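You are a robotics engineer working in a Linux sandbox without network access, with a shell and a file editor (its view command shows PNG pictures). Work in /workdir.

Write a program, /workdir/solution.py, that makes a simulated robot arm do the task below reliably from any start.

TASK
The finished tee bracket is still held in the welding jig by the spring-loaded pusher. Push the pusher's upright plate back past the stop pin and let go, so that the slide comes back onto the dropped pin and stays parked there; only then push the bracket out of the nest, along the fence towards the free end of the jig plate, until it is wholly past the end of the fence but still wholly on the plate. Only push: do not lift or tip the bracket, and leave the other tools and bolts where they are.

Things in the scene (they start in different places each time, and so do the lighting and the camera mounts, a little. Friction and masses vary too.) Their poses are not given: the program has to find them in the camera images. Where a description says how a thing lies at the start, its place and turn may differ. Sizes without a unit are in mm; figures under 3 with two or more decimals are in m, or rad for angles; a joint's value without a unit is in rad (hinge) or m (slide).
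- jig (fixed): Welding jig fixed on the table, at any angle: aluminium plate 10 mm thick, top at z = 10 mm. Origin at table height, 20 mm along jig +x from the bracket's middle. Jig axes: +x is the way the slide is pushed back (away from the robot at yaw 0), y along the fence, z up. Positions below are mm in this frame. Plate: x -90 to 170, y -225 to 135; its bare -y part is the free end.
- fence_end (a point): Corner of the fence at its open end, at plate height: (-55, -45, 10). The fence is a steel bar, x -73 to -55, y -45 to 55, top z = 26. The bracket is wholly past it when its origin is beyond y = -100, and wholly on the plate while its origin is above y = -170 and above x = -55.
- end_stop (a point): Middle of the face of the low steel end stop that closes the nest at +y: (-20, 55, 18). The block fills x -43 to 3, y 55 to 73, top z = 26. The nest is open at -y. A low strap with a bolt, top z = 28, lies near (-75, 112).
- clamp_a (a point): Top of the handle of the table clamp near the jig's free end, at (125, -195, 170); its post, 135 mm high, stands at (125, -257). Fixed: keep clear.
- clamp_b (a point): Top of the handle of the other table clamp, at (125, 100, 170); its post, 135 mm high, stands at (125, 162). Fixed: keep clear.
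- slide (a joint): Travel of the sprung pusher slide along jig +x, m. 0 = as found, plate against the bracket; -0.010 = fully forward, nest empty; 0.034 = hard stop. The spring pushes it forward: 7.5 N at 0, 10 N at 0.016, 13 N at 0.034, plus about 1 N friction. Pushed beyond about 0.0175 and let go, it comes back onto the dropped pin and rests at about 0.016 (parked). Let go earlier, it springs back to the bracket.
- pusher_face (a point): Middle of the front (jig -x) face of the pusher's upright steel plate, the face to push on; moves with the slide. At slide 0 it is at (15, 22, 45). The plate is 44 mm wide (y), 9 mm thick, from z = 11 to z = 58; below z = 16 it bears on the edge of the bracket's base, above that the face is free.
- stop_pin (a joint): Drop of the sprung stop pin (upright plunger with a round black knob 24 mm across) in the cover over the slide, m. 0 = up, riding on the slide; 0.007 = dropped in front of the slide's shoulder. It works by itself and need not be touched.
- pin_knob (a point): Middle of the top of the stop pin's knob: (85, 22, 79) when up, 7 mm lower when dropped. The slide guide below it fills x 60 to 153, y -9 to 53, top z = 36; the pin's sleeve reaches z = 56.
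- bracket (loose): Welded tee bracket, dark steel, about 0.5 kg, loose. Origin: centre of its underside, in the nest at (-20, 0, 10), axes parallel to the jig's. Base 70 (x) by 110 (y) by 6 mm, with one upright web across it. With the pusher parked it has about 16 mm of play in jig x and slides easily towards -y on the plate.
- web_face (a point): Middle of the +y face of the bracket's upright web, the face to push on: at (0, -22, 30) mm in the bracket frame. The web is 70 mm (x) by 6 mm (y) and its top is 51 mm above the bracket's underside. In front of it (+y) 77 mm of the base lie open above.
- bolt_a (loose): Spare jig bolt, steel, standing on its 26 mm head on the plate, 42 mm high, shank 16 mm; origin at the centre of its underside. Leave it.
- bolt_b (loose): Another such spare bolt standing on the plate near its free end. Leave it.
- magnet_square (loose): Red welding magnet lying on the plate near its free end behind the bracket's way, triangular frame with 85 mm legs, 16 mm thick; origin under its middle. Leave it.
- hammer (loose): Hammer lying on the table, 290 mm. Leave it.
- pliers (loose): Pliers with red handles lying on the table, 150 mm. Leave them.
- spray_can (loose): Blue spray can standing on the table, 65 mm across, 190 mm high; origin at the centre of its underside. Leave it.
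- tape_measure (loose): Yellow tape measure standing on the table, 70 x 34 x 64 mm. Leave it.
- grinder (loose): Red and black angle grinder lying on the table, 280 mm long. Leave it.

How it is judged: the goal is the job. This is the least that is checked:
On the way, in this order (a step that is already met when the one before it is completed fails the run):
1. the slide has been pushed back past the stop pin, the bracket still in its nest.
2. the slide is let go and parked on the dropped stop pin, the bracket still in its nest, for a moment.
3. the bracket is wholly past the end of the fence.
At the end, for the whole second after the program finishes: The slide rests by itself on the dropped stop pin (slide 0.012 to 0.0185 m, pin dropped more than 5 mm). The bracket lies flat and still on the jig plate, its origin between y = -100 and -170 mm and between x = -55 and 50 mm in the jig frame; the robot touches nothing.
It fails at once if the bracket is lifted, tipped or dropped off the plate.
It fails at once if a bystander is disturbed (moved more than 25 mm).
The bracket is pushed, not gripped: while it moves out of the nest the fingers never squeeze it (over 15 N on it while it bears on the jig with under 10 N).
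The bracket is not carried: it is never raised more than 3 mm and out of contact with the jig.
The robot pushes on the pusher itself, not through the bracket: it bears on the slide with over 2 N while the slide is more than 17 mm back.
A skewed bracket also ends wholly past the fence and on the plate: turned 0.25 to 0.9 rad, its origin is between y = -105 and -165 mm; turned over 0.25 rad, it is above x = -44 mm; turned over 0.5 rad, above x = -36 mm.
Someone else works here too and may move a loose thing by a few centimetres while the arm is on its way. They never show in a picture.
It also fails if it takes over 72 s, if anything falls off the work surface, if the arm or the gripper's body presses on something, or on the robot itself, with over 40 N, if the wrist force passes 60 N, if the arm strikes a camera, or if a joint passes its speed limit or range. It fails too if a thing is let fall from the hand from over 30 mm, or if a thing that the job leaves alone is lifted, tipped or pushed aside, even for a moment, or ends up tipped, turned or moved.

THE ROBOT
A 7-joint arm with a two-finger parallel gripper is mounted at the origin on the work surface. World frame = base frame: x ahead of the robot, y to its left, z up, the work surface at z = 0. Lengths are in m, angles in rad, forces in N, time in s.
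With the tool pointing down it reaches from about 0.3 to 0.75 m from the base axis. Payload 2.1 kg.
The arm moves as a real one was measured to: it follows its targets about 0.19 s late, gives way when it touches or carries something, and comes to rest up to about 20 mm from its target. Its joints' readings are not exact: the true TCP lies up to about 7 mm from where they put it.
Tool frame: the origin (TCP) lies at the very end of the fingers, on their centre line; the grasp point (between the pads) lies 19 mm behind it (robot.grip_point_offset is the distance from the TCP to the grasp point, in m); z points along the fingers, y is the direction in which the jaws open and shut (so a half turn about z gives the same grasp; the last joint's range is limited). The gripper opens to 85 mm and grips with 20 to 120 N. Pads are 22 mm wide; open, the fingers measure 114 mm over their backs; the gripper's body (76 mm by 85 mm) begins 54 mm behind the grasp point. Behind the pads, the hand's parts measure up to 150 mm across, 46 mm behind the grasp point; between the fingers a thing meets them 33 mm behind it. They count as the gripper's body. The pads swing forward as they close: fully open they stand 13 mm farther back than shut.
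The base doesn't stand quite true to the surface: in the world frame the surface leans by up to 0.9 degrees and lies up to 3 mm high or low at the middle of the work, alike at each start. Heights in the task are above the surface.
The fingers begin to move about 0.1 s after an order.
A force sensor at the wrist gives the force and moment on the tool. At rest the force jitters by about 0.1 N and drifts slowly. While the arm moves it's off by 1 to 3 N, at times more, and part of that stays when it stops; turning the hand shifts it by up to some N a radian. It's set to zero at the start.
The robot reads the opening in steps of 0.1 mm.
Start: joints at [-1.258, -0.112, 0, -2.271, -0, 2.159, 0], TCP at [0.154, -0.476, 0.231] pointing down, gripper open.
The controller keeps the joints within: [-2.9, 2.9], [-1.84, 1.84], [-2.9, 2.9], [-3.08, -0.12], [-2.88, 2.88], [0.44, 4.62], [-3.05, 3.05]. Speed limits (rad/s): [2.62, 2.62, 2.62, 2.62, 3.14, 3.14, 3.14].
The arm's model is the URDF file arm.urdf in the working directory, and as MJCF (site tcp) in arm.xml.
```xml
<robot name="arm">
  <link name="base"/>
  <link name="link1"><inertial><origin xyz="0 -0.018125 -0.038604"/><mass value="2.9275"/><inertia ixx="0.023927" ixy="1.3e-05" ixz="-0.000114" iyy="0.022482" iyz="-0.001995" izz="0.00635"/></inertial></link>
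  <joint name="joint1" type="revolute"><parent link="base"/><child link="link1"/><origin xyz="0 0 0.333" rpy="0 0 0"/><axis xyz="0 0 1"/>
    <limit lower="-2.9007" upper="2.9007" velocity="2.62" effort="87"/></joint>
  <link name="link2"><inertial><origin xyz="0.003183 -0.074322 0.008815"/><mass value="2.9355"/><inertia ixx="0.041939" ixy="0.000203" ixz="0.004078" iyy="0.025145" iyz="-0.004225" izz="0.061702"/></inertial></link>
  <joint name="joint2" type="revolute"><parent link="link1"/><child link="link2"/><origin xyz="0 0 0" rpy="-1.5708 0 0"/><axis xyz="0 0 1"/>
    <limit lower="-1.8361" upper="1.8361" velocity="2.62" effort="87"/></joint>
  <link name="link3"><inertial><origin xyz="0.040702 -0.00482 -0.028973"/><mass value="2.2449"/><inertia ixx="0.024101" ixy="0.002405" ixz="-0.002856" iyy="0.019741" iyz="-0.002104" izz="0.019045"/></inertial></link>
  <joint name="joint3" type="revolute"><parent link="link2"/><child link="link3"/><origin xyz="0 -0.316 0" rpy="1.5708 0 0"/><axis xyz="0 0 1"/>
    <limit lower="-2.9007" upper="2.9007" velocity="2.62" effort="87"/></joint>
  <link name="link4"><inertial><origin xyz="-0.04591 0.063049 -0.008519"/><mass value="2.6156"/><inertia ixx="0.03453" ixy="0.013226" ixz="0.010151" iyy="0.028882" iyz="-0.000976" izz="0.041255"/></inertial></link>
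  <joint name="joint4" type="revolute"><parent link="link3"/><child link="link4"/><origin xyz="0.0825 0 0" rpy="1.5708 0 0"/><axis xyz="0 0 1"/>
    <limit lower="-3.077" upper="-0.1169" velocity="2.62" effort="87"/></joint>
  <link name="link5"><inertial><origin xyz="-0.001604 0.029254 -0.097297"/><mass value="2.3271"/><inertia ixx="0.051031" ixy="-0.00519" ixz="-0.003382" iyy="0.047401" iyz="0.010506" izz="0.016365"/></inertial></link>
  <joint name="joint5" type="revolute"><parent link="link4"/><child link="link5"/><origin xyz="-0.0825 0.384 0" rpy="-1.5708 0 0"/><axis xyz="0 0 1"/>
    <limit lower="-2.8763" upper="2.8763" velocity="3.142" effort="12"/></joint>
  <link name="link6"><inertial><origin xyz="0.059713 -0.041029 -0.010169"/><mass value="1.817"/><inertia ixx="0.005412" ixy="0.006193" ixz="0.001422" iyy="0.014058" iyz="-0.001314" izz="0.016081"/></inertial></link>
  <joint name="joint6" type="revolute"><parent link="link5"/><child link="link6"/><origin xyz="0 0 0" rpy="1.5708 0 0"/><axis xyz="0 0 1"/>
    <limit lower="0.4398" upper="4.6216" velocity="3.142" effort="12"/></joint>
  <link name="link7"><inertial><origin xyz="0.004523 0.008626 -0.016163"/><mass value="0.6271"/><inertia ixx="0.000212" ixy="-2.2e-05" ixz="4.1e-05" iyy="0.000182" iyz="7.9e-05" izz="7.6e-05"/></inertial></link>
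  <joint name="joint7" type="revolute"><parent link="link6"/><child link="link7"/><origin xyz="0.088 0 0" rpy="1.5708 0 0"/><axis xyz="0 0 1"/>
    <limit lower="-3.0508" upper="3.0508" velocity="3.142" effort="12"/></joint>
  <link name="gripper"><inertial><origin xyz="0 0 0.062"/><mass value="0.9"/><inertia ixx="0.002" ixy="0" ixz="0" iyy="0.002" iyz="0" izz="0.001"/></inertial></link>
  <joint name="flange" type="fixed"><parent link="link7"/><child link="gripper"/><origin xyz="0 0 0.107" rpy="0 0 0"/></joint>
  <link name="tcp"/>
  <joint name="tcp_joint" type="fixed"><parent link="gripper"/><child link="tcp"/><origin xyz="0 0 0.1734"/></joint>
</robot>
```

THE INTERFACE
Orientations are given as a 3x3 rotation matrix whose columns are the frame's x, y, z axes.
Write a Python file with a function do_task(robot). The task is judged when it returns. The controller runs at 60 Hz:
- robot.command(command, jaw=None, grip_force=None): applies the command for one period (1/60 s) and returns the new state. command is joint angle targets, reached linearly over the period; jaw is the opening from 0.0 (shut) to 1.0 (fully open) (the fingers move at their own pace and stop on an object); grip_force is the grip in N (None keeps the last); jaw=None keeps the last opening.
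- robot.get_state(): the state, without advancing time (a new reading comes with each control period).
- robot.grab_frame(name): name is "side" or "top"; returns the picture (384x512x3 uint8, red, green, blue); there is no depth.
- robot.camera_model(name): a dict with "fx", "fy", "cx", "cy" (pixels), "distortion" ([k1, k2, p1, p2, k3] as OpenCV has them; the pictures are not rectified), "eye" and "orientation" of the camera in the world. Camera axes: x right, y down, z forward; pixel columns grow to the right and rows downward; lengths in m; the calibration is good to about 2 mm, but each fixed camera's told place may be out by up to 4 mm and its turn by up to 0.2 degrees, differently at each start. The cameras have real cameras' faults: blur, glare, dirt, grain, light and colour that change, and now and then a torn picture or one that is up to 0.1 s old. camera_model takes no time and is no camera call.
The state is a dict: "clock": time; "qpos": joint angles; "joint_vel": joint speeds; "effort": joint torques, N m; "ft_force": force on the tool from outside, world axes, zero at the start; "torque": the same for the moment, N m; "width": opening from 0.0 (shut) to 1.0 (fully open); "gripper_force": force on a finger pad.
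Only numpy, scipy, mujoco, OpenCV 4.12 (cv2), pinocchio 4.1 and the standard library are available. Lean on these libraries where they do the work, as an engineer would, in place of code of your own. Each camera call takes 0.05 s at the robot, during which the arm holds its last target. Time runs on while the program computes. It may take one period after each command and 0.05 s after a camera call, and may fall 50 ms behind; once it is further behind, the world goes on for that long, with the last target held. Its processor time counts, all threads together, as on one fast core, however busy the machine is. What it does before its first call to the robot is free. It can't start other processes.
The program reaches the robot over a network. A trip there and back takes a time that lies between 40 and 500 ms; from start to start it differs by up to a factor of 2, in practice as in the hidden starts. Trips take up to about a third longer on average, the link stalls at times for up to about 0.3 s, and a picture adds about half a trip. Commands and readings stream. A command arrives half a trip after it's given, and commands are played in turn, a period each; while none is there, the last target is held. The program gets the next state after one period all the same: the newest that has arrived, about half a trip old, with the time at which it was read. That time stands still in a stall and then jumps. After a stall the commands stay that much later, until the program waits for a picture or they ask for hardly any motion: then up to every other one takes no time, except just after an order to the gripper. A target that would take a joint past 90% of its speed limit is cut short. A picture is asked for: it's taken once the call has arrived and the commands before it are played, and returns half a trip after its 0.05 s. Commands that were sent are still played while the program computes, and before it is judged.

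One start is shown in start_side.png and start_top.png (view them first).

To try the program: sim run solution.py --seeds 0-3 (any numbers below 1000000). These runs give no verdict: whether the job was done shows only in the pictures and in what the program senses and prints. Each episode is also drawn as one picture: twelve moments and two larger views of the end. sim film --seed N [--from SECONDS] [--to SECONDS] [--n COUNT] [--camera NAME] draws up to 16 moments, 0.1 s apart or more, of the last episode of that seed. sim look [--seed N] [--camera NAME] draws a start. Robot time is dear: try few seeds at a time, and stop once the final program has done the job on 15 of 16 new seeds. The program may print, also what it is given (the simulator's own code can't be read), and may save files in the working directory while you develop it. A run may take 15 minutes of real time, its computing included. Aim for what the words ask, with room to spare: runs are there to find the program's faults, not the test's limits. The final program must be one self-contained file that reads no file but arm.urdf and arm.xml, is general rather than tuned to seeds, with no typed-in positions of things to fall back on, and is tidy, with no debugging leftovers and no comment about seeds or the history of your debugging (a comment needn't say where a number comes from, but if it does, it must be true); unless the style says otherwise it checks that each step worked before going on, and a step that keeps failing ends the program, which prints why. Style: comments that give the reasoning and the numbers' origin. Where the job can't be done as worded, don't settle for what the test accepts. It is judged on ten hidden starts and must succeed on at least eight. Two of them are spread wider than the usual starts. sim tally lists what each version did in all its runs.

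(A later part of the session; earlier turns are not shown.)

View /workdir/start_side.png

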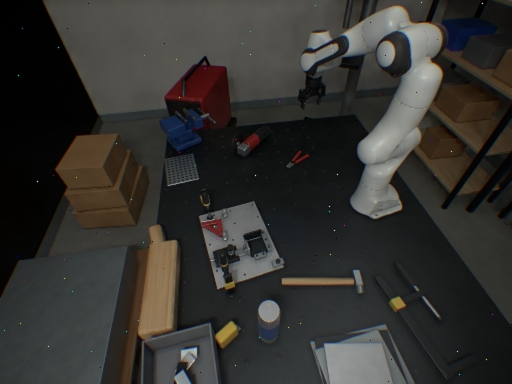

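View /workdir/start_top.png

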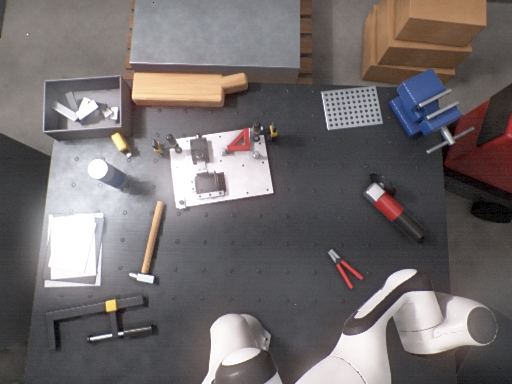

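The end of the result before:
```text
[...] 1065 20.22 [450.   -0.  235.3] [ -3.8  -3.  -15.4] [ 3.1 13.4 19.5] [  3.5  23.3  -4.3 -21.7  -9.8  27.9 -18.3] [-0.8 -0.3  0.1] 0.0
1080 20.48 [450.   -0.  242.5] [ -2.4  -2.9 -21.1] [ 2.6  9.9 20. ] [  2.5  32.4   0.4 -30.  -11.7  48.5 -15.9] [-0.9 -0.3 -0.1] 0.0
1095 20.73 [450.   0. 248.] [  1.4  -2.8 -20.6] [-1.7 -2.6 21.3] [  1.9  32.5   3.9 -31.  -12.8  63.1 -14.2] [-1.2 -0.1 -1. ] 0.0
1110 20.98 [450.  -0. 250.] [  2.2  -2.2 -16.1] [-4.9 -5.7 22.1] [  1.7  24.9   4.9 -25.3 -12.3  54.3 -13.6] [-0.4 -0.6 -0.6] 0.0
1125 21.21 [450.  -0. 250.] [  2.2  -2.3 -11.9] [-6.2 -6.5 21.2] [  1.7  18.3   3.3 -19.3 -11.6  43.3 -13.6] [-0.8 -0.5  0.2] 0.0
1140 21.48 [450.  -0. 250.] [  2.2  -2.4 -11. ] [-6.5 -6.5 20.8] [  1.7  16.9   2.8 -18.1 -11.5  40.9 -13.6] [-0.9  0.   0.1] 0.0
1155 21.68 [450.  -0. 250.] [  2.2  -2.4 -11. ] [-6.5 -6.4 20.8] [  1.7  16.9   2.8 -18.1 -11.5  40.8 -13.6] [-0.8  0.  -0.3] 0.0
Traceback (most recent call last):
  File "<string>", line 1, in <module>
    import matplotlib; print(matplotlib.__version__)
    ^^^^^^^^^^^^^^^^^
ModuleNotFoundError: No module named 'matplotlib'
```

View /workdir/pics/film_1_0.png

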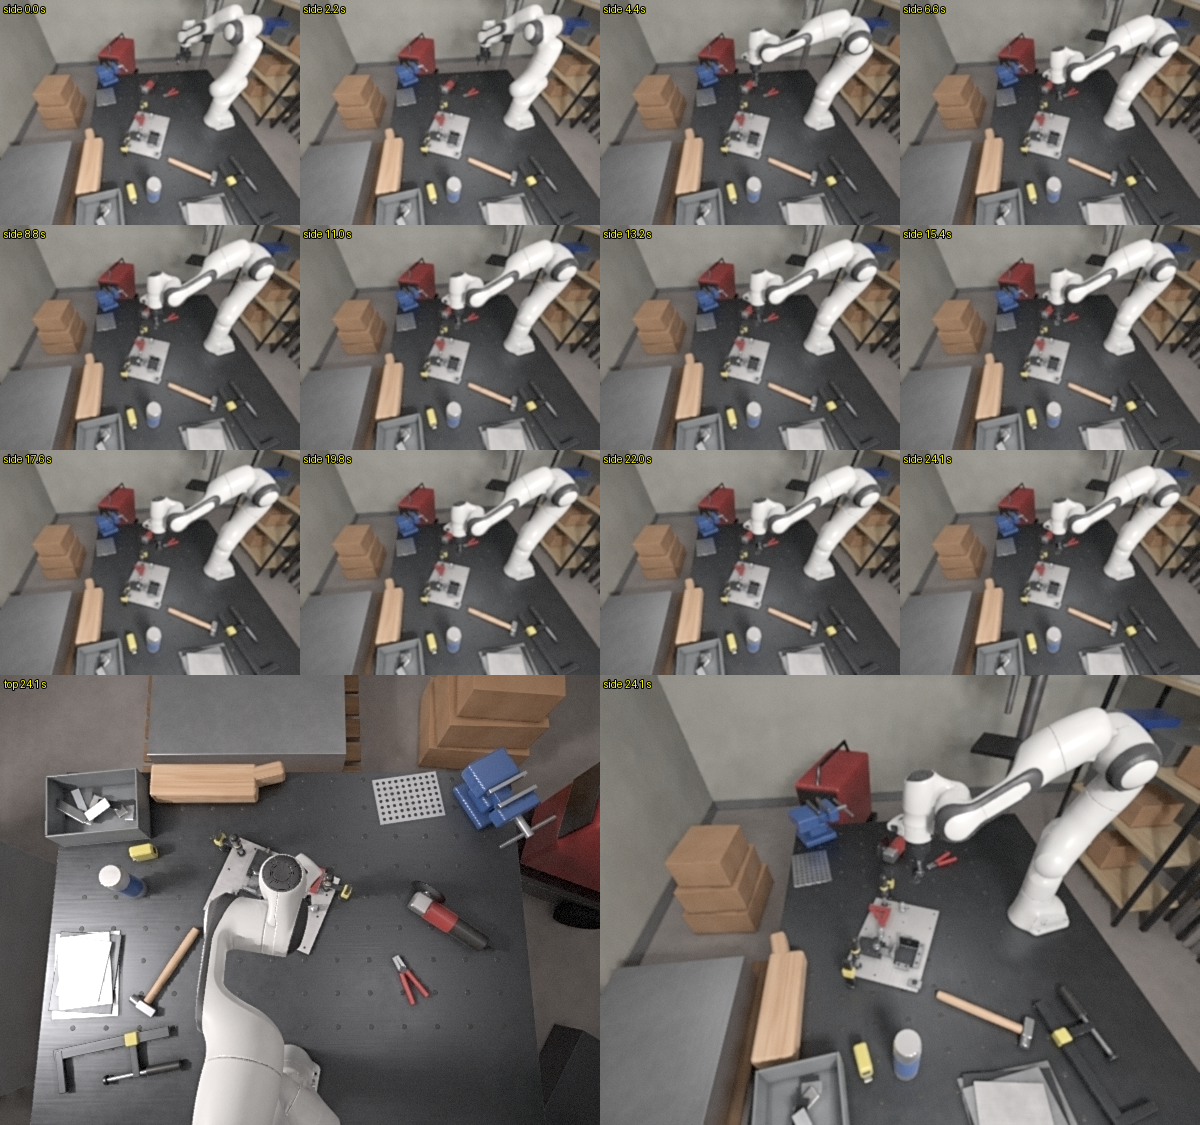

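```bash
cd /workdir; cat > dev/vision.py <<'E'
import itertools
import cv2
import numpy as np
MM = 1e-3
PLATE = np.array([[-90, 170], [-225, 135], [10, 10]]) * MM
GUIDE = np.array([[60, 153], [-9, 53], [10, 36]]) * MM
BRACKET = [np.array([[-35, 35], [-55, 55], [10, 16]]) * MM,
           np.array([[-35, 35], [-28, -22], [10, 61]]) * MM]
PLATE_TOP = 10 * MM

def turn(yaw):
    c, s = np.cos(yaw), np.sin(yaw)
    return np.array([[c, -s, 0], [s, c, 0], [0, 0, 1]])

def place(pose, points):
    """Points given in the frame pose = (x, y, yaw), in that frame's parent."""
    return np.asarray(points) @ turn(pose[2]).T + [pose[0], pose[1], 0]

def unplace(pose, points):
    return (np.asarray(points) - [pose[0], pose[1], 0]) @ turn(pose[2])

def compose(outer, inner):
    return np.append(place(outer, [inner[0], inner[1], 0])[:2], outer[2] + inner[2])

def gradient(image):
    return cv2.Sobel(image, cv2.CV_32F, 0, 1), cv2.Sobel(image, cv2.CV_32F, 1, 0)

class View:
    def __init__(self, model, frames):
        self.model = model
        self.eye = np.asarray(model["eye"], float)
        self.grey = np.median(frames, axis=0).mean(axis=2).astype(np.float32)

    def project(self, points):
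        m = self.model
        local = (points - self.eye) @ np.asarray(m["orientation"])
        lens = np.array([[m["fx"], 0, m["cx"]], [0, m["fy"], m["cy"]], [0, 0, 1]])
        pixels, _ = cv2.projectPoints(local.reshape(-1, 3), np.zeros(3), np.zeros(3), lens, np.asarray(m["distortion"], float))
        return pixels.reshape(*points.shape[:-1], 2).astype(np.float32)

    def overhead(self, frame, half, cell):
        axes = [np.arange(-n, n + 1) * cell for n in half]
        grid = np.stack(np.meshgrid(*axes, [PLATE_TOP], indexing="ij"), axis=-1)[:, :, 0]
        return cv2.remap(self.grey, self.project(place(frame, grid)), None, cv2.INTER_CUBIC, borderMode=cv2.BORDER_REPLICATE)

    def scores(self, parts, frame, reach, yaws, cell, blur, knee):
        corners = [(np.array(list(itertools.product(*box))), shade) for box, shade in parts]
        eye = unplace(frame, self.eye)
        outlines = []
        for yaw in yaws:
            turned = [(c @ turn(yaw).T, shade) for c, shade in corners]
            outlines.append([((eye + (c - eye) * (eye[2] - PLATE_TOP) / (eye[2] - c[:, 2:]))[:, :2] / cell, shade) for c, shade in turned])
        half = np.max([abs(c).max(axis=0) for o in outlines for c, _ in o], axis=0).astype(int) + 4
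        steps = np.round(np.array(reach) / cell).astype(int)
        image = self.overhead(frame, half + steps, cell)
        slopes = gradient(cv2.GaussianBlur(image, (0, 0), blur / cell))
        size = np.hypot(*slopes)
        field = np.dstack(slopes) / np.hypot(size, np.percentile(size, knee) + 1e-3)[..., None]
        result = []
        for outline in outlines:
            drawing = np.full(2 * half + 1, 128, np.uint8)
            for c, shade in outline:
                hull = cv2.convexHull(np.round((c + half)[:, ::-1] * 16).astype(np.int32))
                cv2.fillConvexPoly(drawing, hull, 128 + 100 * shade, cv2.LINE_8, 4)
            edges = gradient(drawing)
            result.append(cv2.matchTemplate(field.astype(np.float32), np.dstack(edges), cv2.TM_CCORR) / np.hypot(*edges).sum())
        return np.array(result)

def best_fit(views, frames, parts, reach, yaws, cell, blur, knee=80):
    total = np.mean([v.scores(parts, f, reach, yaws, cell, blur, knee) for v, f in zip(views, frames)], axis=0)
    k, i, j = np.unravel_index(total.argmax(), total.shape)
    return np.array([(i - total.shape[1] // 2) * cell, (j - total.shape[2] // 2) * cell, yaws[k]]), total.max()

def locate_jig(views):
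    middle = PLATE.mean(axis=1) * [1, 1, 0]
    plate, guide = PLATE - middle[:, None], GUIDE - middle[:, None]
    table = np.array([0.5, 0, 0])
    n = len(views)
    pose, s0 = best_fit(views, [table] * n, [(plate, 1)], (0.3, 0.45), np.radians(np.arange(-90, 90, 3)), 5 * MM, 5 * MM)
    rough = compose(table, pose)
    flips = [rough, rough + [0, 0, np.pi]]
    fl = [best_fit(views, [compose(f, np.append(guide.mean(axis=1)[:2], 0))] * n, [(guide - (guide.mean(axis=1) * [1, 1, 0])[:, None], -1)], (0.01, 0.01), [0.0], 2 * MM, 3 * MM)[1] for f in flips]
    rough = flips[int(np.argmax(fl))]
    out = []
    for v in views:
        pose, s = best_fit([v], [rough], [(plate, 1)], (0.016, 0.016), np.arange(-0.04, 0.041, 0.005), 1.5 * MM, 2.5 * MM)
        out.append((compose(compose(rough, pose), -middle), s))
    return out, s0, fl

def locate_bracket(views, jigs):
    lane = np.array([-0.01, -0.085, 0])
    parts = [(b, -1) for b in BRACKET]
    pose, s = best_fit(views, [compose(j, lane) for j in jigs], parts, (0.045, 0.1), np.arange(-0.6, 0.61, 0.1), 3 * MM, 3 * MM, 90)
    rough = compose(lane, pose)
    pose, s = best_fit(views, [compose(j, rough) for j in jigs], parts, (0.01, 0.01), np.arange(-0.1, 0.11, 0.025), 1.5 * MM, 2 * MM, 90)
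    return compose(rough, pose), s
E
cat > dev/tv.py <<'E'
import sys,pickle,time; sys.path.insert(0,'dev')
from vision import *
np.set_printoptions(precision=3,suppress=True,linewidth=200)
cams=pickle.load(open('data/probe.pkl','rb'))['cams']
def draw(im,v,pose,boxes,col,z=4,c0=None):
    for b in boxes:
        c=np.array(list(itertools.product(*b))); px=(v.project(place(pose,c))+.5)*z-.5
        for i in range(8):
            for k in(1,2,4):
                if not i&k: cv2.line(im,tuple(np.round(px[i]).astype(int)),tuple(np.round(px[i|k]).astype(int)),col,1)
if __name__=='__main__':
  for n in('top','side'):
    T=[]
    for s in range(24):
        im=cv2.imread(f'looks/{n}_{s}.png'); v=View(cams[n],[im]); t=time.process_time()
        (r,),s0,fl=locate_jig([v]); t1=time.process_time(); b,sb=locate_bracket([v],[r[0]])
        print(n,s,r[0],np.array([r[1],s0]),np.array(fl),'br',b,round(sb,2),round(t1-t,2),round(time.process_time()-t1,2))
        big=cv2.resize(im,None,fx=3,fy=3,interpolation=cv2.INTER_CUBIC)
        draw(big,v,r[0],[PLATE,GUIDE],(0,255,0),3); draw(big,v,compose(r[0],b),BRACKET,(0,0,255),3)
        c=v.project(place(r[0],np.array([[.04,-.045,.01]])))[0]*3
        T.append(cv2.getRectSubPix(big,(380,340),tuple(np.round(c).tolist())))
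    cv2.imwrite(f'/tmp/{n}.png',np.vstack([np.hstack(T[i:i+4]) for i in range(0,24,4)]))
E
python dev/tv.py
```

View /tmp/side.png

```text
top 0 [ 0.513  0.11  -0.414] [0.849 0.858] [0.593 0.118] br [-0.019  0.    -0.   ] 0.66 0.37 0.03
top 1 [ 0.495  0.194 -0.187] [0.587 0.588] [0.684 0.104] br [-0.016 -0.001 -0.025] 0.67 0.35 0.03
top 2 [ 0.543 -0.034 -0.02 ] [0.729 0.766] [0.572 0.063] br [-0.015 -0.004 -0.05 ] 0.53 0.35 0.03
top 3 [0.562 0.053 0.242] [0.766 0.804] [ 0.59  -0.012] br [-0.016 -0.001 -0.025] 0.56 0.34 0.03
top 4 [ 0.539  0.084 -0.047] [0.617 0.747] [0.605 0.007] br [-0.015  0.    -0.025] 0.64 0.34 0.03
top 5 [ 0.529  0.071 -0.177] [0.804 0.8  ] [0.684 0.049] br [-0.016 -0.001 -0.05 ] 0.67 0.33 0.03
top 6 [ 0.527  0.102 -0.209] [0.817 0.841] [ 0.628 -0.002] br [-0.018  0.    -0.   ] 0.69 0.33 0.03
top 7 [0.523 0.037 0.267] [0.817 0.828] [ 0.632 -0.002] br [-0.016 -0.001 -0.025] 0.59 0.33 0.03
top 8 [0.501 0.142 0.209] [0.838 0.854] [0.663 0.019] br [-0.016 -0.001 -0.025] 0.68 0.34 0.03
top 9 [0.527 0.079 0.162] [0.68  0.666] [0.616 0.032] br [-0.015 -0.001 -0.025] 0.58 0.32 0.03
top 10 [ 0.529  0.062 -0.434] [0.78 0.78] [ 0.651 -0.014] br [-0.018 -0.001 -0.   ] 0.7 0.36 0.03
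top 11 [ 0.516  0.081 -0.389] [0.573 0.558] [ 0.618 -0.027] br [-0.016 -0.001 -0.   ] 0.59 0.42 0.03
top 12 [0.485 0.135 0.224] [0.778 0.766] [0.731 0.114] br [-0.016 -0.001 -0.025] 0.66 0.33 0.03
top 13 [ 0.51   0.137 -0.199] [0.77  0.765] [0.61 0.01] br [-0.018 -0.003 -0.025] 0.68 0.32 0.03
top 14 [0.534 0.112 0.289] [0.74  0.739] [0.657 0.123] br [-0.018  0.    -0.025] 0.66 0.32 0.03
top 15 [ 0.547  0.112 -0.424] [0.729 0.755] [0.622 0.014] br [-0.016 -0.001 -0.025] 0.68 0.34 0.03
top 16 [0.506 0.164 0.172] [0.546 0.632] [0.558 0.064] br [-0.016 -0.001 -0.05 ] 0.59 0.32 0.03
top 17 [ 0.507 -0.079 -0.429] [0.844 0.864] [0.669 0.034] br [-0.018 -0.001 -0.   ] 0.7 0.32 0.03
top 18 [ 0.556  0.121 -0.382] [0.732 0.641] [ 0.581 -0.024] br [-0.018 -0.001 -0.025] 0.66 0.33 0.03
top 19 [ 0.511  0.034 -0.047] [0.789 0.781] [0.671 0.037] br [-0.018 -0.001 -0.   ] 0.66 0.33 0.03
top 20 [0.49  0.039 0.252] [0.824 0.823] [ 0.669 -0.062] br [-0.018 -0.003 -0.025] 0.63 0.33 0.03
top 21 [ 0.548  0.169 -0.334] [0.854 0.794] [0.624 0.007] br [-0.016 -0.001 -0.025] 0.7 0.33 0.03
top 22 [0.485 0.063 0.189] [0.819 0.804] [ 0.638 -0.034] br [-0.018  0.001 -0.025] 0.69 0.32 0.03
top 23 [ 0.56   0.014 -0.352] [0.764 0.765] [0.659 0.032] br [-0.016 -0.001 -0.   ] 0.66 0.35 0.03
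side 0 [ 0.506  0.112 -0.409] [0.793 0.867] [ 0.404 -0.011] br [-0.018  0.001 -0.   ] 0.61 0.34 0.03
side 1 [ 0.493  0.189 -0.162] [0.8   0.785] [0.604 0.052] br [-0.018  0.003 -0.025] 0.64 0.36 0.03
side 2 [ 0.532 -0.031 -0.005] [0.666 0.875] [0.455 0.014] br [-0.018 -0.003 -0.   ] 0.45 0.4 0.04
side 3 [0.552 0.103 0.272] [0.725 0.838] [ 0.49  -0.052] br [-0.019 -0.001  0.025] 0.52 0.35 0.03
side 4 [0.557 0.127 0.032] [0.746 0.877] [ 0.503 -0.05 ] br [-0.019 -0.003 -0.   ] 0.53 0.39 0.03
side 5 [ 0.525  0.089 -0.147] [0.675 0.787] [0.47  0.007] br [-0.016  0.001  0.025] 0.57 0.35 0.03
side 6 [ 0.547  0.13  -0.177] [0.717 0.81 ] [ 0.423 -0.024] br [-0.019  0.003 -0.   ] 0.54 0.35 0.03
side 7 [0.528 0.044 0.347] [0.757 0.882] [ 0.502 -0.012] br [-0.019  0.001 -0.   ] 0.45 0.35 0.03
side 8 [0.486 0.136 0.282] [0.727 0.847] [ 0.549 -0.04 ] br [-0.018 -0.001 -0.   ] 0.48 0.34 0.03
side 9 [0.524 0.079 0.147] [0.747 0.848] [ 0.522 -0.029] br [-0.019  0.003 -0.   ] 0.45 0.34 0.03
side 10 [ 0.498  0.066 -0.394] [0.506 0.747] [ 0.407 -0.003] br [-0.015  0.003  0.025] 0.5 0.35 0.03
side 11 [ 0.537  0.082 -0.324] [0.705 0.788] [0.393 0.042] br [-0.018 -0.01  -0.   ] 0.52 0.34 0.03
side 12 [0.469 0.102 0.252] [0.806 0.878] [ 0.592 -0.008] br [-0.018  0.002 -0.025] 0.53 0.39 0.04
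side 13 [ 0.503  0.155 -0.204] [0.727 0.836] [0.537 0.018] br [-0.018  0.001 -0.   ] 0.64 0.4 0.04
side 14 [0.507 0.132 0.319] [0.738 0.826] [0.558 0.049] br [-0.019  0.001 -0.   ] 0.49 0.36 0.03
side 15 [ 0.523  0.131 -0.414] [0.719 0.808] [0.516 0.009] br [-0.018  0.002 -0.   ] 0.54 0.35 0.03
side 16 [0.518 0.193 0.242] [0.796 0.823] [0.65  0.003] br [-0.022 -0.001 -0.   ] 0.49 0.34 0.03
side 17 [ 0.493 -0.064 -0.382] [0.669 0.81 ] [0.381 0.044] br [-0.018  0.    -0.   ] 0.62 0.36 0.04
side 18 [ 0.517  0.144 -0.339] [0.701 0.781] [0.445 0.01 ] br [-0.016 -0.013 -0.   ] 0.5 0.35 0.03
side 19 [ 0.542  0.025 -0.01 ] [0.827 0.94 ] [0.582 0.018] br [-0.019  0.001 -0.   ] 0.58 0.34 0.03
side 20 [0.489 0.007 0.314] [0.713 0.876] [ 0.535 -0.066] br [-0.02   0.001  0.025] 0.47 0.34 0.03
side 21 [ 0.557  0.167 -0.334] [0.48 0.71] [0.457 0.047] br [-0.018  0.001 -0.   ] 0.56 0.34 0.03
side 22 [0.486 0.08  0.219] [0.806 0.899] [ 0.475 -0.019] br [-0.018  0.004  0.025] 0.39 0.35 0.03
side 23 [ 0.556 -0.023 -0.262] [0.597 0.774] [0.443 0.048] br [-0.018  0.012 -0.   ] 0.63 0.35 0.03
```

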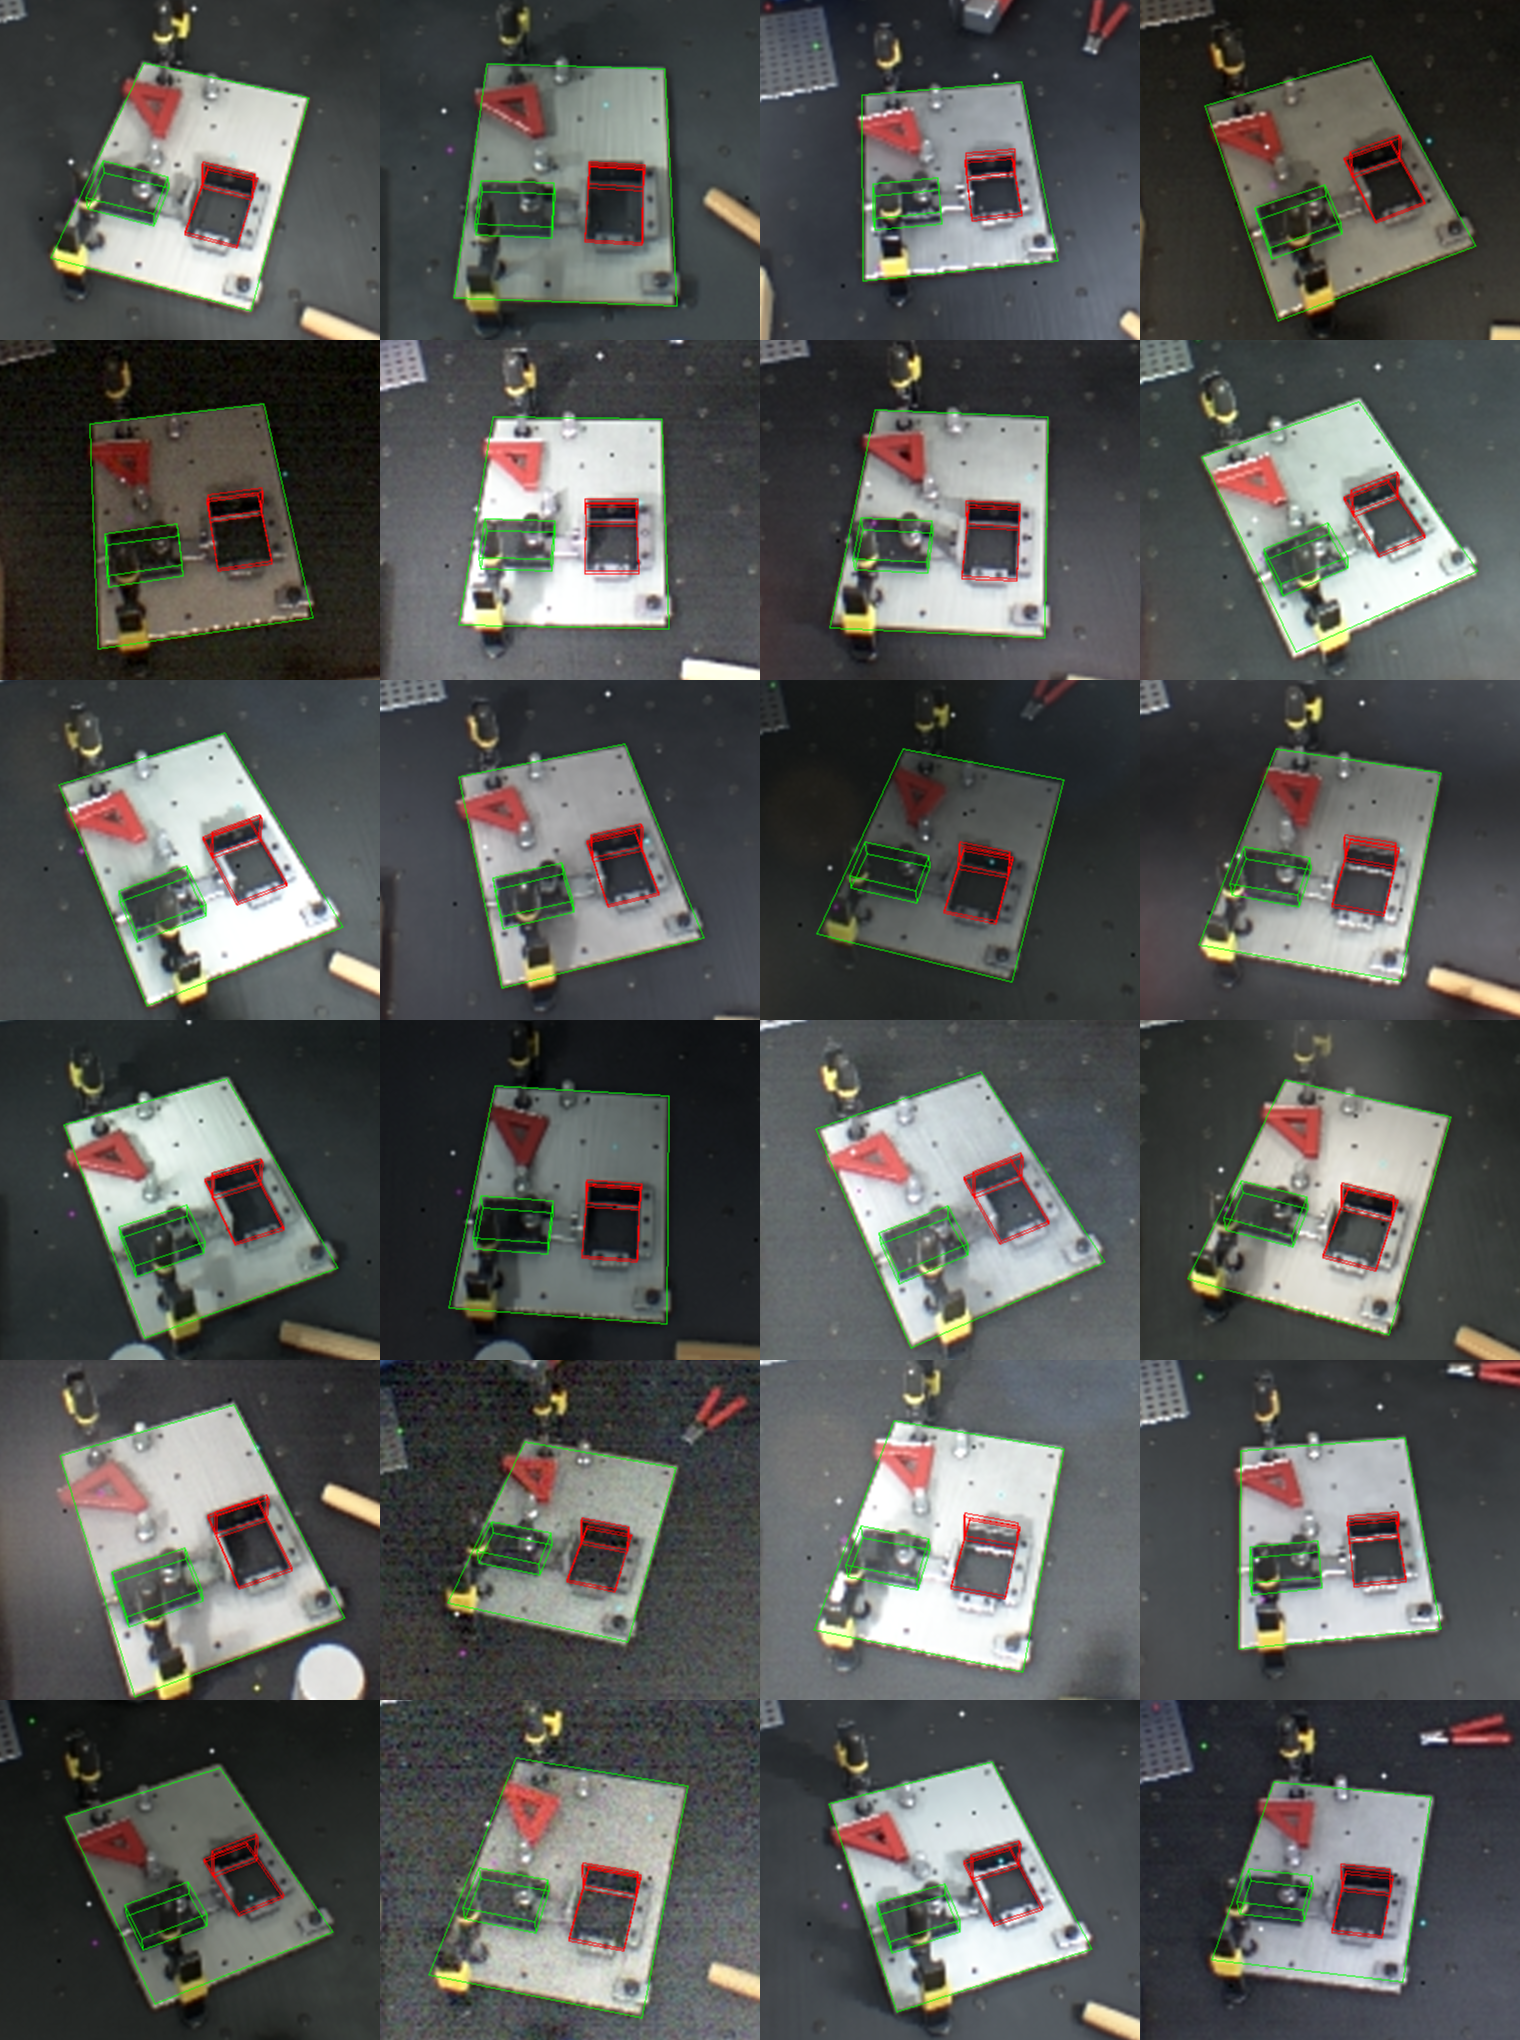

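```bash
cd /workdir; cat > solution.py <<'E'
"""Park the welding jig's sprung pusher on its stop pin, then push the bracket out of the nest.

1. Both cameras find the jig by the outline of its plate.
2. The shut fingers go down over the bracket's open base and push the pusher's plate back. Where
   they meet the plate and where they part from it again tells whether it is parked.
3. The hand turns a quarter and opens a little, so that two pads bear on the web, one on each side
   of the bracket's centre of mass. Pushed like that, the bracket cannot swing round.
4. The arm stands back and the cameras check where the bracket lies.

Lengths are in m. A "pose" is (x, y, yaw) in the plane of the table.
"""
import itertools
from collections import deque

import cv2
import mujoco
import numpy as np
from scipy.spatial.transform import Rotation

MM = 1e-3
PERIOD = 1 / 60

# Geometry from the task description. Boxes are rows of (low, high) for x, y and z, with z counted
# from the table. All are in the jig's frame but the bracket's, which are in its own.
PLATE_TOP = 10 * MM
PLATE = np.array([[-90, 170], [-225, 135], [10, 10]]) * MM
GUIDE = np.array([[60, 153], [-9, 53], [10, 36]]) * MM
BRACKET_BASE = np.array([[-35, 35], [-55, 55], [10, 16]]) * MM
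BRACKET_WEB = np.array([[-35, 35], [-28, -22], [10, 61]]) * MM
NEST = np.array([-20, 0]) * MM
PUSHER_X, PUSHER_Y = 15 * MM, 22 * MM
WEB_Y = -22 * MM
PAD_HALF_WIDTH = 11 * MM
FULL_OPENING = 85 * MM

# The bracket's origin must end between y = -100 and -170 mm: aim at the middle.
GOAL_Y = -135 * MM

# Heights of the fingertips. Camera, joint readings and the table's lean can each be some mm out,
# so the pushes are made midway between the bracket's base (16 mm) and the pusher's top (58 mm).
PUSH_Z = 36 * MM
CLEAR_Z = 95 * MM       # above the pin's knob (79 mm), the highest thing near the nest
TRAVEL_Z = 250 * MM     # above the clamps (170 mm) and the spray can (190 mm)

# Speeds, m/s. The arm goes on for its whole lag (up to about 0.8 s) after a contact is made,
# so it is slow wherever it can touch something.
TRAVEL_SPEED, LIFT_SPEED, NEAR_SPEED, SLIDE_SPEED = 0.3, 0.15, 0.035, 0.016

# Forces, N. The sensor is up to 3 N off in motion, the slide takes 7.5 to 14 N, and the
# 0.5 kg bracket slides on less than its 5 N weight.
TOUCH_FORCE = 5.0
BUMP_FORCE = 10.0
HARD_STOP_FORCE = 22.0

ATTEMPTS = 3


class StepFailed(Exception):
    """The job cannot go on safely; the message says why."""


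# ---------------------------------------------------------------- plane geometry

def turn(yaw):
    return Rotation.from_euler("z", yaw).as_matrix()


def place(pose, points):
    """Points given in the frame `pose`, expressed in that frame's parent."""
    return np.asarray(points) @ turn(pose[2]).T + [pose[0], pose[1], 0]


def unplace(pose, points):
    """The inverse of place()."""
    return (np.asarray(points) - [pose[0], pose[1], 0]) @ turn(pose[2])


def compose(outer, inner):
    return np.append(place(outer, [inner[0], inner[1], 0])[:2], outer[2] + inner[2])


def centred(box):
    """A box's middle as a pose, and the box in that frame."""
    middle = box.mean(axis=1) * [1, 1, 0]
    return middle, box - middle[:, None]


# ---------------------------------------------------------------- vision

LIGHT, DARK = 1, -1


def gradient(image):
    return np.dstack([cv2.Sobel(image, cv2.CV_32F, 0, 1), cv2.Sobel(image, cv2.CV_32F, 1, 0)])


class View:
    """One camera's picture, searched for the outlines of known boxes."""

    def __init__(self, model, frames):
        self.model = model
        self.eye = np.asarray(model["eye"], float)
        # The median of the frames drops a torn one and some of the grain.
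        self.grey = np.median(frames, axis=0).mean(axis=2).astype(np.float32)

    def project(self, points):
        m = self.model
        local = (points - self.eye) @ np.asarray(m["orientation"])
        lens = np.array([[m["fx"], 0, m["cx"]], [0, m["fy"], m["cy"]], [0, 0, 1]])
        pixels, _ = cv2.projectPoints(local.reshape(-1, 3), np.zeros(3), np.zeros(3), lens,
                                      np.asarray(m["distortion"], float))
        return pixels.reshape(*points.shape[:-1], 2).astype(np.float32)

    def overhead(self, frame, half, cell):
        """The picture laid on the plate's plane, `half` cells each way from `frame`; rows are x."""
        axes = [np.arange(-n, n + 1) * cell for n in half]
        grid = np.stack(np.meshgrid(*axes, [PLATE_TOP], indexing="ij"), axis=-1)[:, :, 0]
        return cv2.remap(self.grey, self.project(place(frame, grid)), None, cv2.INTER_CUBIC,
                         borderMode=cv2.BORDER_REPLICATE)

    def scores(self, frame, boxes, shade, reach, yaws, cell):
        """How well the boxes' outline fits, -1 to 1, for each yaw and each shift from `frame`."""
        eye = unplace(frame, self.eye)
        corners = np.array([list(itertools.product(*box)) for box in boxes])
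        corners = np.array([corners @ turn(yaw).T for yaw in yaws])
        # A raised corner is seen where the ray through it meets the plate's plane.
        rays = corners - eye
        outlines = (eye + rays * (PLATE_TOP - eye[2]) / rays[..., 2:])[..., :2] / cell
        half = np.abs(outlines).max(axis=(0, 1, 2)).astype(int) + 4
        image = self.overhead(frame, half + np.round(np.array(reach) / cell).astype(int), cell)

        # The strongest edges are levelled to unit length, so that the score tells how well
        # their directions agree and hardly depends on light or glare.
        slopes = gradient(cv2.GaussianBlur(image, (0, 0), max(1, 2.5 * MM / cell)))
        size = np.linalg.norm(slopes, axis=2, keepdims=True)
        field = (slopes / np.hypot(size, np.percentile(size, 85) + 1e-3)).astype(np.float32)

        result = []
        for outline in outlines:
            drawing = np.zeros(2 * half + 1, np.uint8)
            for points in outline:
                sixteenths = np.round((points + half)[:, ::-1] * 16).astype(np.int32)
                cv2.fillConvexPoly(drawing, cv2.convexHull(sixteenths), 1, shift=4)
            edges = shade * gradient(drawing)
            result.append(cv2.matchTemplate(field, edges, cv2.TM_CCORR)
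                          / np.linalg.norm(edges, axis=2).sum())
        return np.array(result)


def best_fit(views, frames, boxes, shade, reach, yaws, cell):
    """The pose, relative to each view's frame, that fits best in all views, and its score."""
    total = np.mean([view.scores(frame, boxes, shade, reach, yaws, cell)
                     for view, frame in zip(views, frames)], axis=0)
    k, i, j = np.unravel_index(total.argmax(), total.shape)
    shift = (np.array([i, j]) - np.array(total.shape[1:]) // 2) * cell
    return np.append(shift, yaws[k]), float(total.max())


class Eyes:
    """Finds the jig, and the bracket on it."""

    CAMERAS = ("top", "side")
    # In test pictures a true outline scored 0.4 to 0.9, and bare plate under 0.15.
    MIN_SCORE = 0.3

    def __init__(self, robot):
        self.robot = robot
        self.jig_seen_by = {}
        self.picture_times = []

    def look(self, cameras):
        views = []
        for name in cameras:
            frames = []
            for _ in range(3):
                before = self.robot.get_state()["clock"]
                frames.append(self.robot.grab_frame(name))
                self.picture_times.append(self.robot.get_state()["clock"] - before)
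            views.append(View(self.robot.camera_model(name), frames))
        return views

    def round_trip(self):
        """The link's delay: a picture takes a round trip and 0.05 s."""
        return float(np.clip(np.median(self.picture_times) - 0.05, 0.04, 0.7))

    def find_jig(self):
        """The jig's pose in the world."""
        middle, plate = centred(PLATE)
        guide_middle, guide = centred(GUIDE)
        workspace = np.array([0.5, 0, 0])       # middle of the search, which spans the arm's reach
        for _ in range(ATTEMPTS):
            views = self.look(self.CAMERAS)
            pose, _ = best_fit(views, [workspace] * len(views), [plate], LIGHT, (0.35, 0.55),
                               np.radians(np.arange(-90, 90, 3)), 5 * MM)

            # The outline is the same after a half turn; the dark slide guide tells which is right.
            options = [compose(workspace, pose + [0, 0, flip]) for flip in (0, np.pi)]
            guide_scores = [best_fit(views, [compose(option, guide_middle - middle)] * len(views),
                                     [guide], DARK, (0.01, 0.01), [0.0], 2 * MM)[1]
                            for option in options]
            rough = options[np.argmax(guide_scores)]

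            # Each camera keeps its own fit, so that its mounting error drops out of whatever it
            # later measures on the jig. The arm is aimed by their mean.
            fits = [best_fit([view], [rough], [plate], LIGHT, (0.018, 0.018),
                             np.linspace(-0.04, 0.04, 17), 1.5 * MM) for view in views]
            jigs = [compose(compose(rough, pose), -middle) for pose, _ in fits]
            self.jig_seen_by = dict(zip(self.CAMERAS, jigs))
            good = [jig for jig, (_, score) in zip(jigs, fits) if score > self.MIN_SCORE]
            if good and max(guide_scores) > self.MIN_SCORE:
                return np.mean(good, axis=0)
        raise StepFailed("the jig was not found in the pictures")

    def find_bracket(self, cameras):
        """The bracket's pose in the jig's frame."""
        boxes = [BRACKET_BASE, BRACKET_WEB]
        lane = np.array([-10 * MM, -90 * MM, 0])    # midway from the nest to the plate's free end
        jigs = [self.jig_seen_by[name] for name in cameras]
        for _ in range(ATTEMPTS):
            views = self.look(cameras)
            pose, _ = best_fit(views, [compose(jig, lane) for jig in jigs], boxes, DARK,
                               (0.05, 0.105), np.linspace(-0.9, 0.9, 19), 3 * MM)
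            rough = compose(lane, pose)
            pose, score = best_fit(views, [compose(jig, rough) for jig in jigs], boxes, DARK,
                                   (0.01, 0.01), np.linspace(-0.1, 0.1, 9), 1.5 * MM)
            if score > self.MIN_SCORE:
                return compose(rough, pose)
        raise StepFailed("the bracket was not found in the pictures")


# ---------------------------------------------------------------- arm

class Arm:
    """Straight moves of the fingertips in the jig's frame, with the tool pointing down.

    The arm is soft and its joints stick, so it rests several mm off its target. A slow integrator
    (`bias`) shifts the target until the measured pose is the wanted one (`aim`, `yaw`).
    """

    def __init__(self, robot, jig, round_trip):
        self.robot, self.jig = robot, jig
        self.model = mujoco.MjModel.from_xml_path("arm.xml")
        self.data = mujoco.MjData(self.model)
        self.site = self.model.site("tcp").id
        self.lag = 0.19 + round_trip
        self.gain = 0.5 / self.lag      # an integrator with dead time barely overshoots at this gain
        self.jaw = None
        self.bias = np.zeros(6)
        self.forces = deque(maxlen=5)
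        self.force_zero = np.zeros(3)
        state = robot.get_state()
        self.target = np.array(state["qpos"], float)
        self.posture = self.target.copy()
        self._read(state)
        self.aim = self.position.copy()
        self.yaw = np.arctan2(self.rotation[1, 0], self.rotation[0, 0])

    def _kinematics(self, joints):
        self.data.qpos[:] = joints
        mujoco.mj_kinematics(self.model, self.data)
        return (unplace(self.jig, self.data.site_xpos[self.site]),
                turn(-self.jig[2]) @ self.data.site_xmat[self.site].reshape(3, 3))

    def _read(self, state):
        self.position, self.rotation = self._kinematics(state["qpos"])
        self.forces.append(turn(-self.jig[2]) @ state["ft_force"])
        self.force = np.mean(self.forces, axis=0) - self.force_zero

    def _error(self, position, rotation):
        wanted = turn(self.yaw) @ np.diag([1, -1, -1])
        return np.append(self.aim - position, Rotation.from_matrix(wanted @ rotation.T).as_rotvec())

    def _tick(self):
        """One control period: a Newton step of the inverse kinematics, a command, a reading."""
        error = self._error(*self._kinematics(self.target)) + self.bias
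        error = (error.reshape(2, 3) @ turn(self.jig[2]).T).ravel()
        jacobian = np.zeros((6, 7))
        mujoco.mj_comPos(self.model, self.data)
        mujoco.mj_jacSite(self.model, self.data, jacobian[:3], jacobian[3:], self.site)
        inverse = jacobian.T @ np.linalg.inv(jacobian @ jacobian.T + 1e-4 * np.eye(6))
        # The spare freedom keeps joint 3 as it was at the start: the elbow stays up.
        elbow = np.eye(7)[2] * (self.posture[2] - self.target[2]) * 0.1
        step = inverse @ (error - jacobian @ elbow) + elbow
        step /= max(1, np.abs(step).max() / (1.8 * PERIOD))     # 1.8 rad/s: 70% of the lowest limit
        self.target = np.clip(self.target + step, *self.model.jnt_range.T)
        self._read(self.robot.command(self.target, jaw=self.jaw))

    def _integrate(self, along=None):
        """Work off the pose error, but for its part `along` the move, which is lag or a push."""
        error = self._error(self.position, self.rotation)
        if along is not None:
            error[:3] -= along * (along @ error[:3])
        limit = np.repeat([30 * MM, 0.08], 3)
        self.bias = np.clip(self.bias + self.gain * PERIOD * error, -limit, limit)

    def hold(self, seconds):
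        for _ in range(round(seconds / PERIOD)):
            self._tick()

    def zero_force(self):
        self.force_zero = np.mean(self.forces, axis=0)
        self.force = np.zeros(3)

    def bumped(self):
        return np.linalg.norm(self.force) > BUMP_FORCE

    def travel(self, goal, yaw=None, speed=TRAVEL_SPEED):
        """A smooth move through free air; the hand may turn to `yaw` on the way."""
        start, start_yaw = self.aim, self.yaw
        sweep = 0.0 if yaw is None else yaw - start_yaw
        seconds = max(np.linalg.norm(goal - start) / speed, abs(sweep) / 0.9, 0.5)
        for u in np.linspace(0, 1, round(seconds / PERIOD)):
            share = u * u * (3 - 2 * u)
            self.aim, self.yaw = start + share * (goal - start), start_yaw + share * sweep
            self._tick()

    def creep(self, goal, speed, until):
        """A slow move, held on its line. True if `until()` came true and cut it short."""
        start = self.aim
        length = np.linalg.norm(goal - start)
        along = (goal - start) / max(length, 1e-9)
        for distance in np.linspace(0, length, round(length / speed / PERIOD) + 2):
            self.aim = start + along * distance
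            self._integrate(along)
            self._tick()
            if until():
                return True
        return False

    def settle(self, tolerance, until=lambda: False, timeout=2.5):
        """Let the arm catch up, then correct its pose. True if `until()` cut it short."""
        for tick in range(round((self.lag + timeout) / PERIOD)):
            if tick * PERIOD > self.lag:
                if np.linalg.norm(self.aim - self.position) < tolerance:
                    break
                self._integrate()
            self._tick()
            if until():
                return True
        return False

    def wrist_yaw(self, yaw, point):
        """Of `yaw` and its half turns, the one that keeps the last joint near 0 at `point`."""
        x, y, _ = place(self.jig, point)
        # With the tool down, the hand's heading is the arm's bearing less the last joint's angle.
        here = place(self.jig, self.aim)
        neutral = self.yaw + self.target[6] + np.arctan2(y, x) - np.arctan2(here[1], here[0])
        return yaw + np.pi * np.round((neutral - yaw) / np.pi)

    def rise(self, height):
        self.travel(np.append(self.aim[:2], height), speed=LIFT_SPEED)

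    def go_down_at(self, x, y, yaw):
        """From above, bring the fingertips to the pushing height at (x, y)."""
        above = np.array([x, y, self.aim[2]])
        self.travel(above, self.wrist_yaw(yaw, above))
        self.travel(np.array([x, y, CLEAR_Z]), speed=LIFT_SPEED)
        self.settle(5 * MM)
        self.zero_force()
        if (self.creep(np.array([x, y, PUSH_Z]), NEAR_SPEED, self.bumped)
                or self.settle(4 * MM, self.bumped)):
            return False
        self.zero_force()
        return np.linalg.norm(self.aim - self.position) < 10 * MM


# ---------------------------------------------------------------- the job

def push_slide(arm):
    """Push the slide back and let it go. Returns the fingers' x where they met it and left it."""
    start = arm.aim
    loaded = []     # the fingers' x in each period in which they bear on the slide

    def bearing():
        if -arm.force[0] > TOUCH_FORCE:
            loaded.append(arm.position[0])
        else:
            loaded.clear()

    def far_enough():
        # The pin drops at 17.5 mm and the hard stop is at 34 mm. Stopping at 21 mm, the arm's lag
        # carries the slide about halfway between the two.
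        bearing()
        return (np.linalg.norm(arm.force) > HARD_STOP_FORCE
                or bool(loaded) and loaded[-1] - loaded[0] > 21 * MM)

    # The target has to lead the soft arm by some cm to make the spring's force.
    arm.creep(start + [110 * MM, 0, 0], SLIDE_SPEED, far_enough)
    met = loaded[0] if loaded else None
    arm.hold(arm.lag + 0.3)     # time for the arm to arrive and the pin to drop

    last_loaded = [arm.position[0]]

    def note_contact():
        if -arm.force[0] > TOUCH_FORCE:
            last_loaded.append(arm.position[0])
        return False

    arm.creep(start, NEAR_SPEED, note_contact)
    arm.settle(12 * MM, note_contact)
    return met, last_loaded[-1]


def park_slide(arm):
    """Park the pusher on the pin. Returns how far along x the jig is from where it was seen."""
    arm.jaw = 0.0
    first_met = None
    for _ in range(ATTEMPTS):
        # Over the middle of the bracket's base the fingers are 24 mm clear of the pusher, and
        # about as far from the web and the end stop.
        if arm.go_down_at(NEST[0], PUSHER_Y - 2 * MM, 0.0):
            met, left = push_slide(arm)
            first_met = met if first_met is None else first_met
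            # Parked, the slide stops following the fingers 16 mm short of where it was found;
            # otherwise it follows them all the way.
            if met is not None and 10 * MM < left - first_met < 22 * MM:
                print(f"slide parked {(left - first_met) / MM:.1f} mm back")
                return first_met + PAD_HALF_WIDTH - PUSHER_X
            why = "the fingers did not meet the pusher" if met is None else \
                f"the slide came to rest {(left - first_met) / MM:.1f} mm back, not on the pin"
        else:
            why = "the fingers could not get down in front of the pusher"
        print(why)
        arm.rise(CLEAR_Z)
    raise StepFailed(why)


def push_bracket(arm, bracket, offset):
    """One stroke on the web, along -y, from wherever the bracket lies to its goal."""
    arm.jaw = 24 * MM / FULL_OPENING    # the pads then span 53 mm of the web's 70
    x = bracket[0] + offset
    # Going down 15 mm behind the bracket's origin leaves 26 mm between the pads and the web.
    if not arm.go_down_at(x, bracket[1] + 15 * MM, np.pi / 2):
        print("the fingers could not get down in front of the web")
        return
    end = np.array([x, GOAL_Y + WEB_Y + PAD_HALF_WIDTH, PUSH_Z])
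    if arm.creep(end, NEAR_SPEED, arm.bumped) or arm.settle(4 * MM, arm.bumped):
        print("the bracket is stuck")
    # Back off before rising, so that the pads cannot drag the web up with them.
    arm.travel(np.array([x, arm.position[1] + 25 * MM, PUSH_Z]), speed=2 * NEAR_SPEED)


def stand_back(arm):
    """Swing the arm to the robot's right of the jig, where it hides it from neither camera."""
    arm.rise(TRAVEL_Z)
    bearing = np.arctan2(arm.jig[1], arm.jig[0]) - 0.9
    spot = unplace(arm.jig, [0.42 * np.cos(bearing), 0.42 * np.sin(bearing), TRAVEL_Z])
    arm.travel(spot)
    arm.hold(0.2)


def clear_nest(arm, eyes, offset):
    """Push the bracket past the fence, until the cameras show it well inside its goal."""
    # Someone may have moved it. The raised hand hides it from the top camera only.
    arm.rise(0.8 * TRAVEL_Z)
    arm.hold(0.2)
    bracket = eyes.find_bracket(["side"])
    for _ in range(ATTEMPTS):
        push_bracket(arm, bracket, offset)
        stand_back(arm)
        bracket = eyes.find_bracket(eyes.CAMERAS)
        x, y, yaw = bracket
        print(f"bracket at x = {x / MM:.0f} mm, y = {y / MM:.0f} mm, turned {yaw:.2f} rad")
        # These limits hold for a skewed bracket too, with 5 mm or more left for the cameras' error.
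        if y < -160 * MM or not -31 * MM < x < 45 * MM:
            raise StepFailed("the bracket has strayed, and pushing on its web cannot bring it back")
        if y < -115 * MM:
            return
    raise StepFailed("the bracket would not go past the end of the fence")


def do_task(robot):
    try:
        eyes = Eyes(robot)
        jig = eyes.find_jig()
        arm = Arm(robot, jig, eyes.round_trip())
        arm.rise(TRAVEL_Z)
        offset = park_slide(arm)
        clear_nest(arm, eyes, offset)
        print("done")
    except StepFailed as reason:
        print(f"stopped: {reason}")
E
cat > dev/wrap.txt <<'E'

import pickle, time as _t
_do = do_task
class _R:
    def __init__(s, r): s.r=r; s.log=[]; s.im=[]; s.arm=None
    def command(s,q,jaw=None,grip_force=None):
        st=s.r.command(q,jaw=jaw,grip_force=grip_force); a=s.arm
        s.log.append((np.array(q),st,a.aim.copy(),a.bias.copy(),a.position.copy(),a.force.copy(),a._error(a.position,a.rotation)[3:])); return st
    def get_state(s): return s.r.get_state()
    def camera_model(s,n): return s.r.camera_model(n)
    def grab_frame(s,n):
        f=s.r.grab_frame(n); s.im.append((n,s.r.get_state()['clock'],f)); return f
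_ai=Arm.__init__
def _init(self,robot,*a):
    robot.arm=self; _ai(self,robot,*a); print('jig',self.jig,'lag',self.lag)
Arm.__init__=_init
_ps=park_slide
def park_slide(arm,*a):
    o=_ps(arm,*a); print('offset',o,'t',arm.robot.get_state()['clock']); return o
_fb=Eyes.find_bracket
def _f(self,*a):
    b=_fb(self,*a); print('bracket',b,self.jig_seen_by if len(self.robot.im)<10 else ''); return b
Eyes.find_bracket=_f
#EXTRA
def do_task(robot):
    r=_R(robot)
    try: _do(r)
    finally:
        n='data/run_%d.pkl'%(_t.time_ns()//1000%10**11); print(n)
        pickle.dump(dict(log=r.log,im=r.im,jig=r.arm.jig,cams={c:robot.camera_model(c) for c in('top','side')}),open(n,'wb'))
E
cat > dev/touch.txt <<'E'
_push=push_slide
def push_slide(arm):
    r=_push(arm); s=arm.aim; arm.zero_force()
    arm.creep(s-[0,0,.06],.012,lambda:arm.force[2]>4); print('base top felt at z',arm.position[2]); arm.travel(s,speed=.05)
    return r
E
cat solution.py dev/wrap.txt dev/touch.txt > dev/run.py; sim run dev/run.py --seeds 0
```

```text
seed 0: ran (43.41 s, 1.01 s of it while the program computed)
  peaks (forces smoothed over 0.04 s; joint_speed as a share of its limit): {'wrist_N': 12.62, 'joint_speed': 0.43}
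  printed:
    jig [ 0.50920804  0.11143355 -0.40887902] lag 0.44
    base top felt at z 0.01722763194339494
    slide parked 15.8 mm back
    offset 0.004444000934661151 t 23.175
    bracket [-1.75000000e-02  2.60208521e-18  0.00000000e+00] {'top': array([ 0.51194868,  0.11021334, -0.40887902]), 'side': array([ 0.5064674 ,  0.11265376, -0.40887902])}
    bracket [-0.019  -0.1305  0.    ] 
    bracket at x = -19 mm, y = -130 mm, turned 0.00 rad
    done
    data/run_14789179028.pkl
seed 0 drawn, picture: /workdir/pics/film_2_0.png
1 run
```

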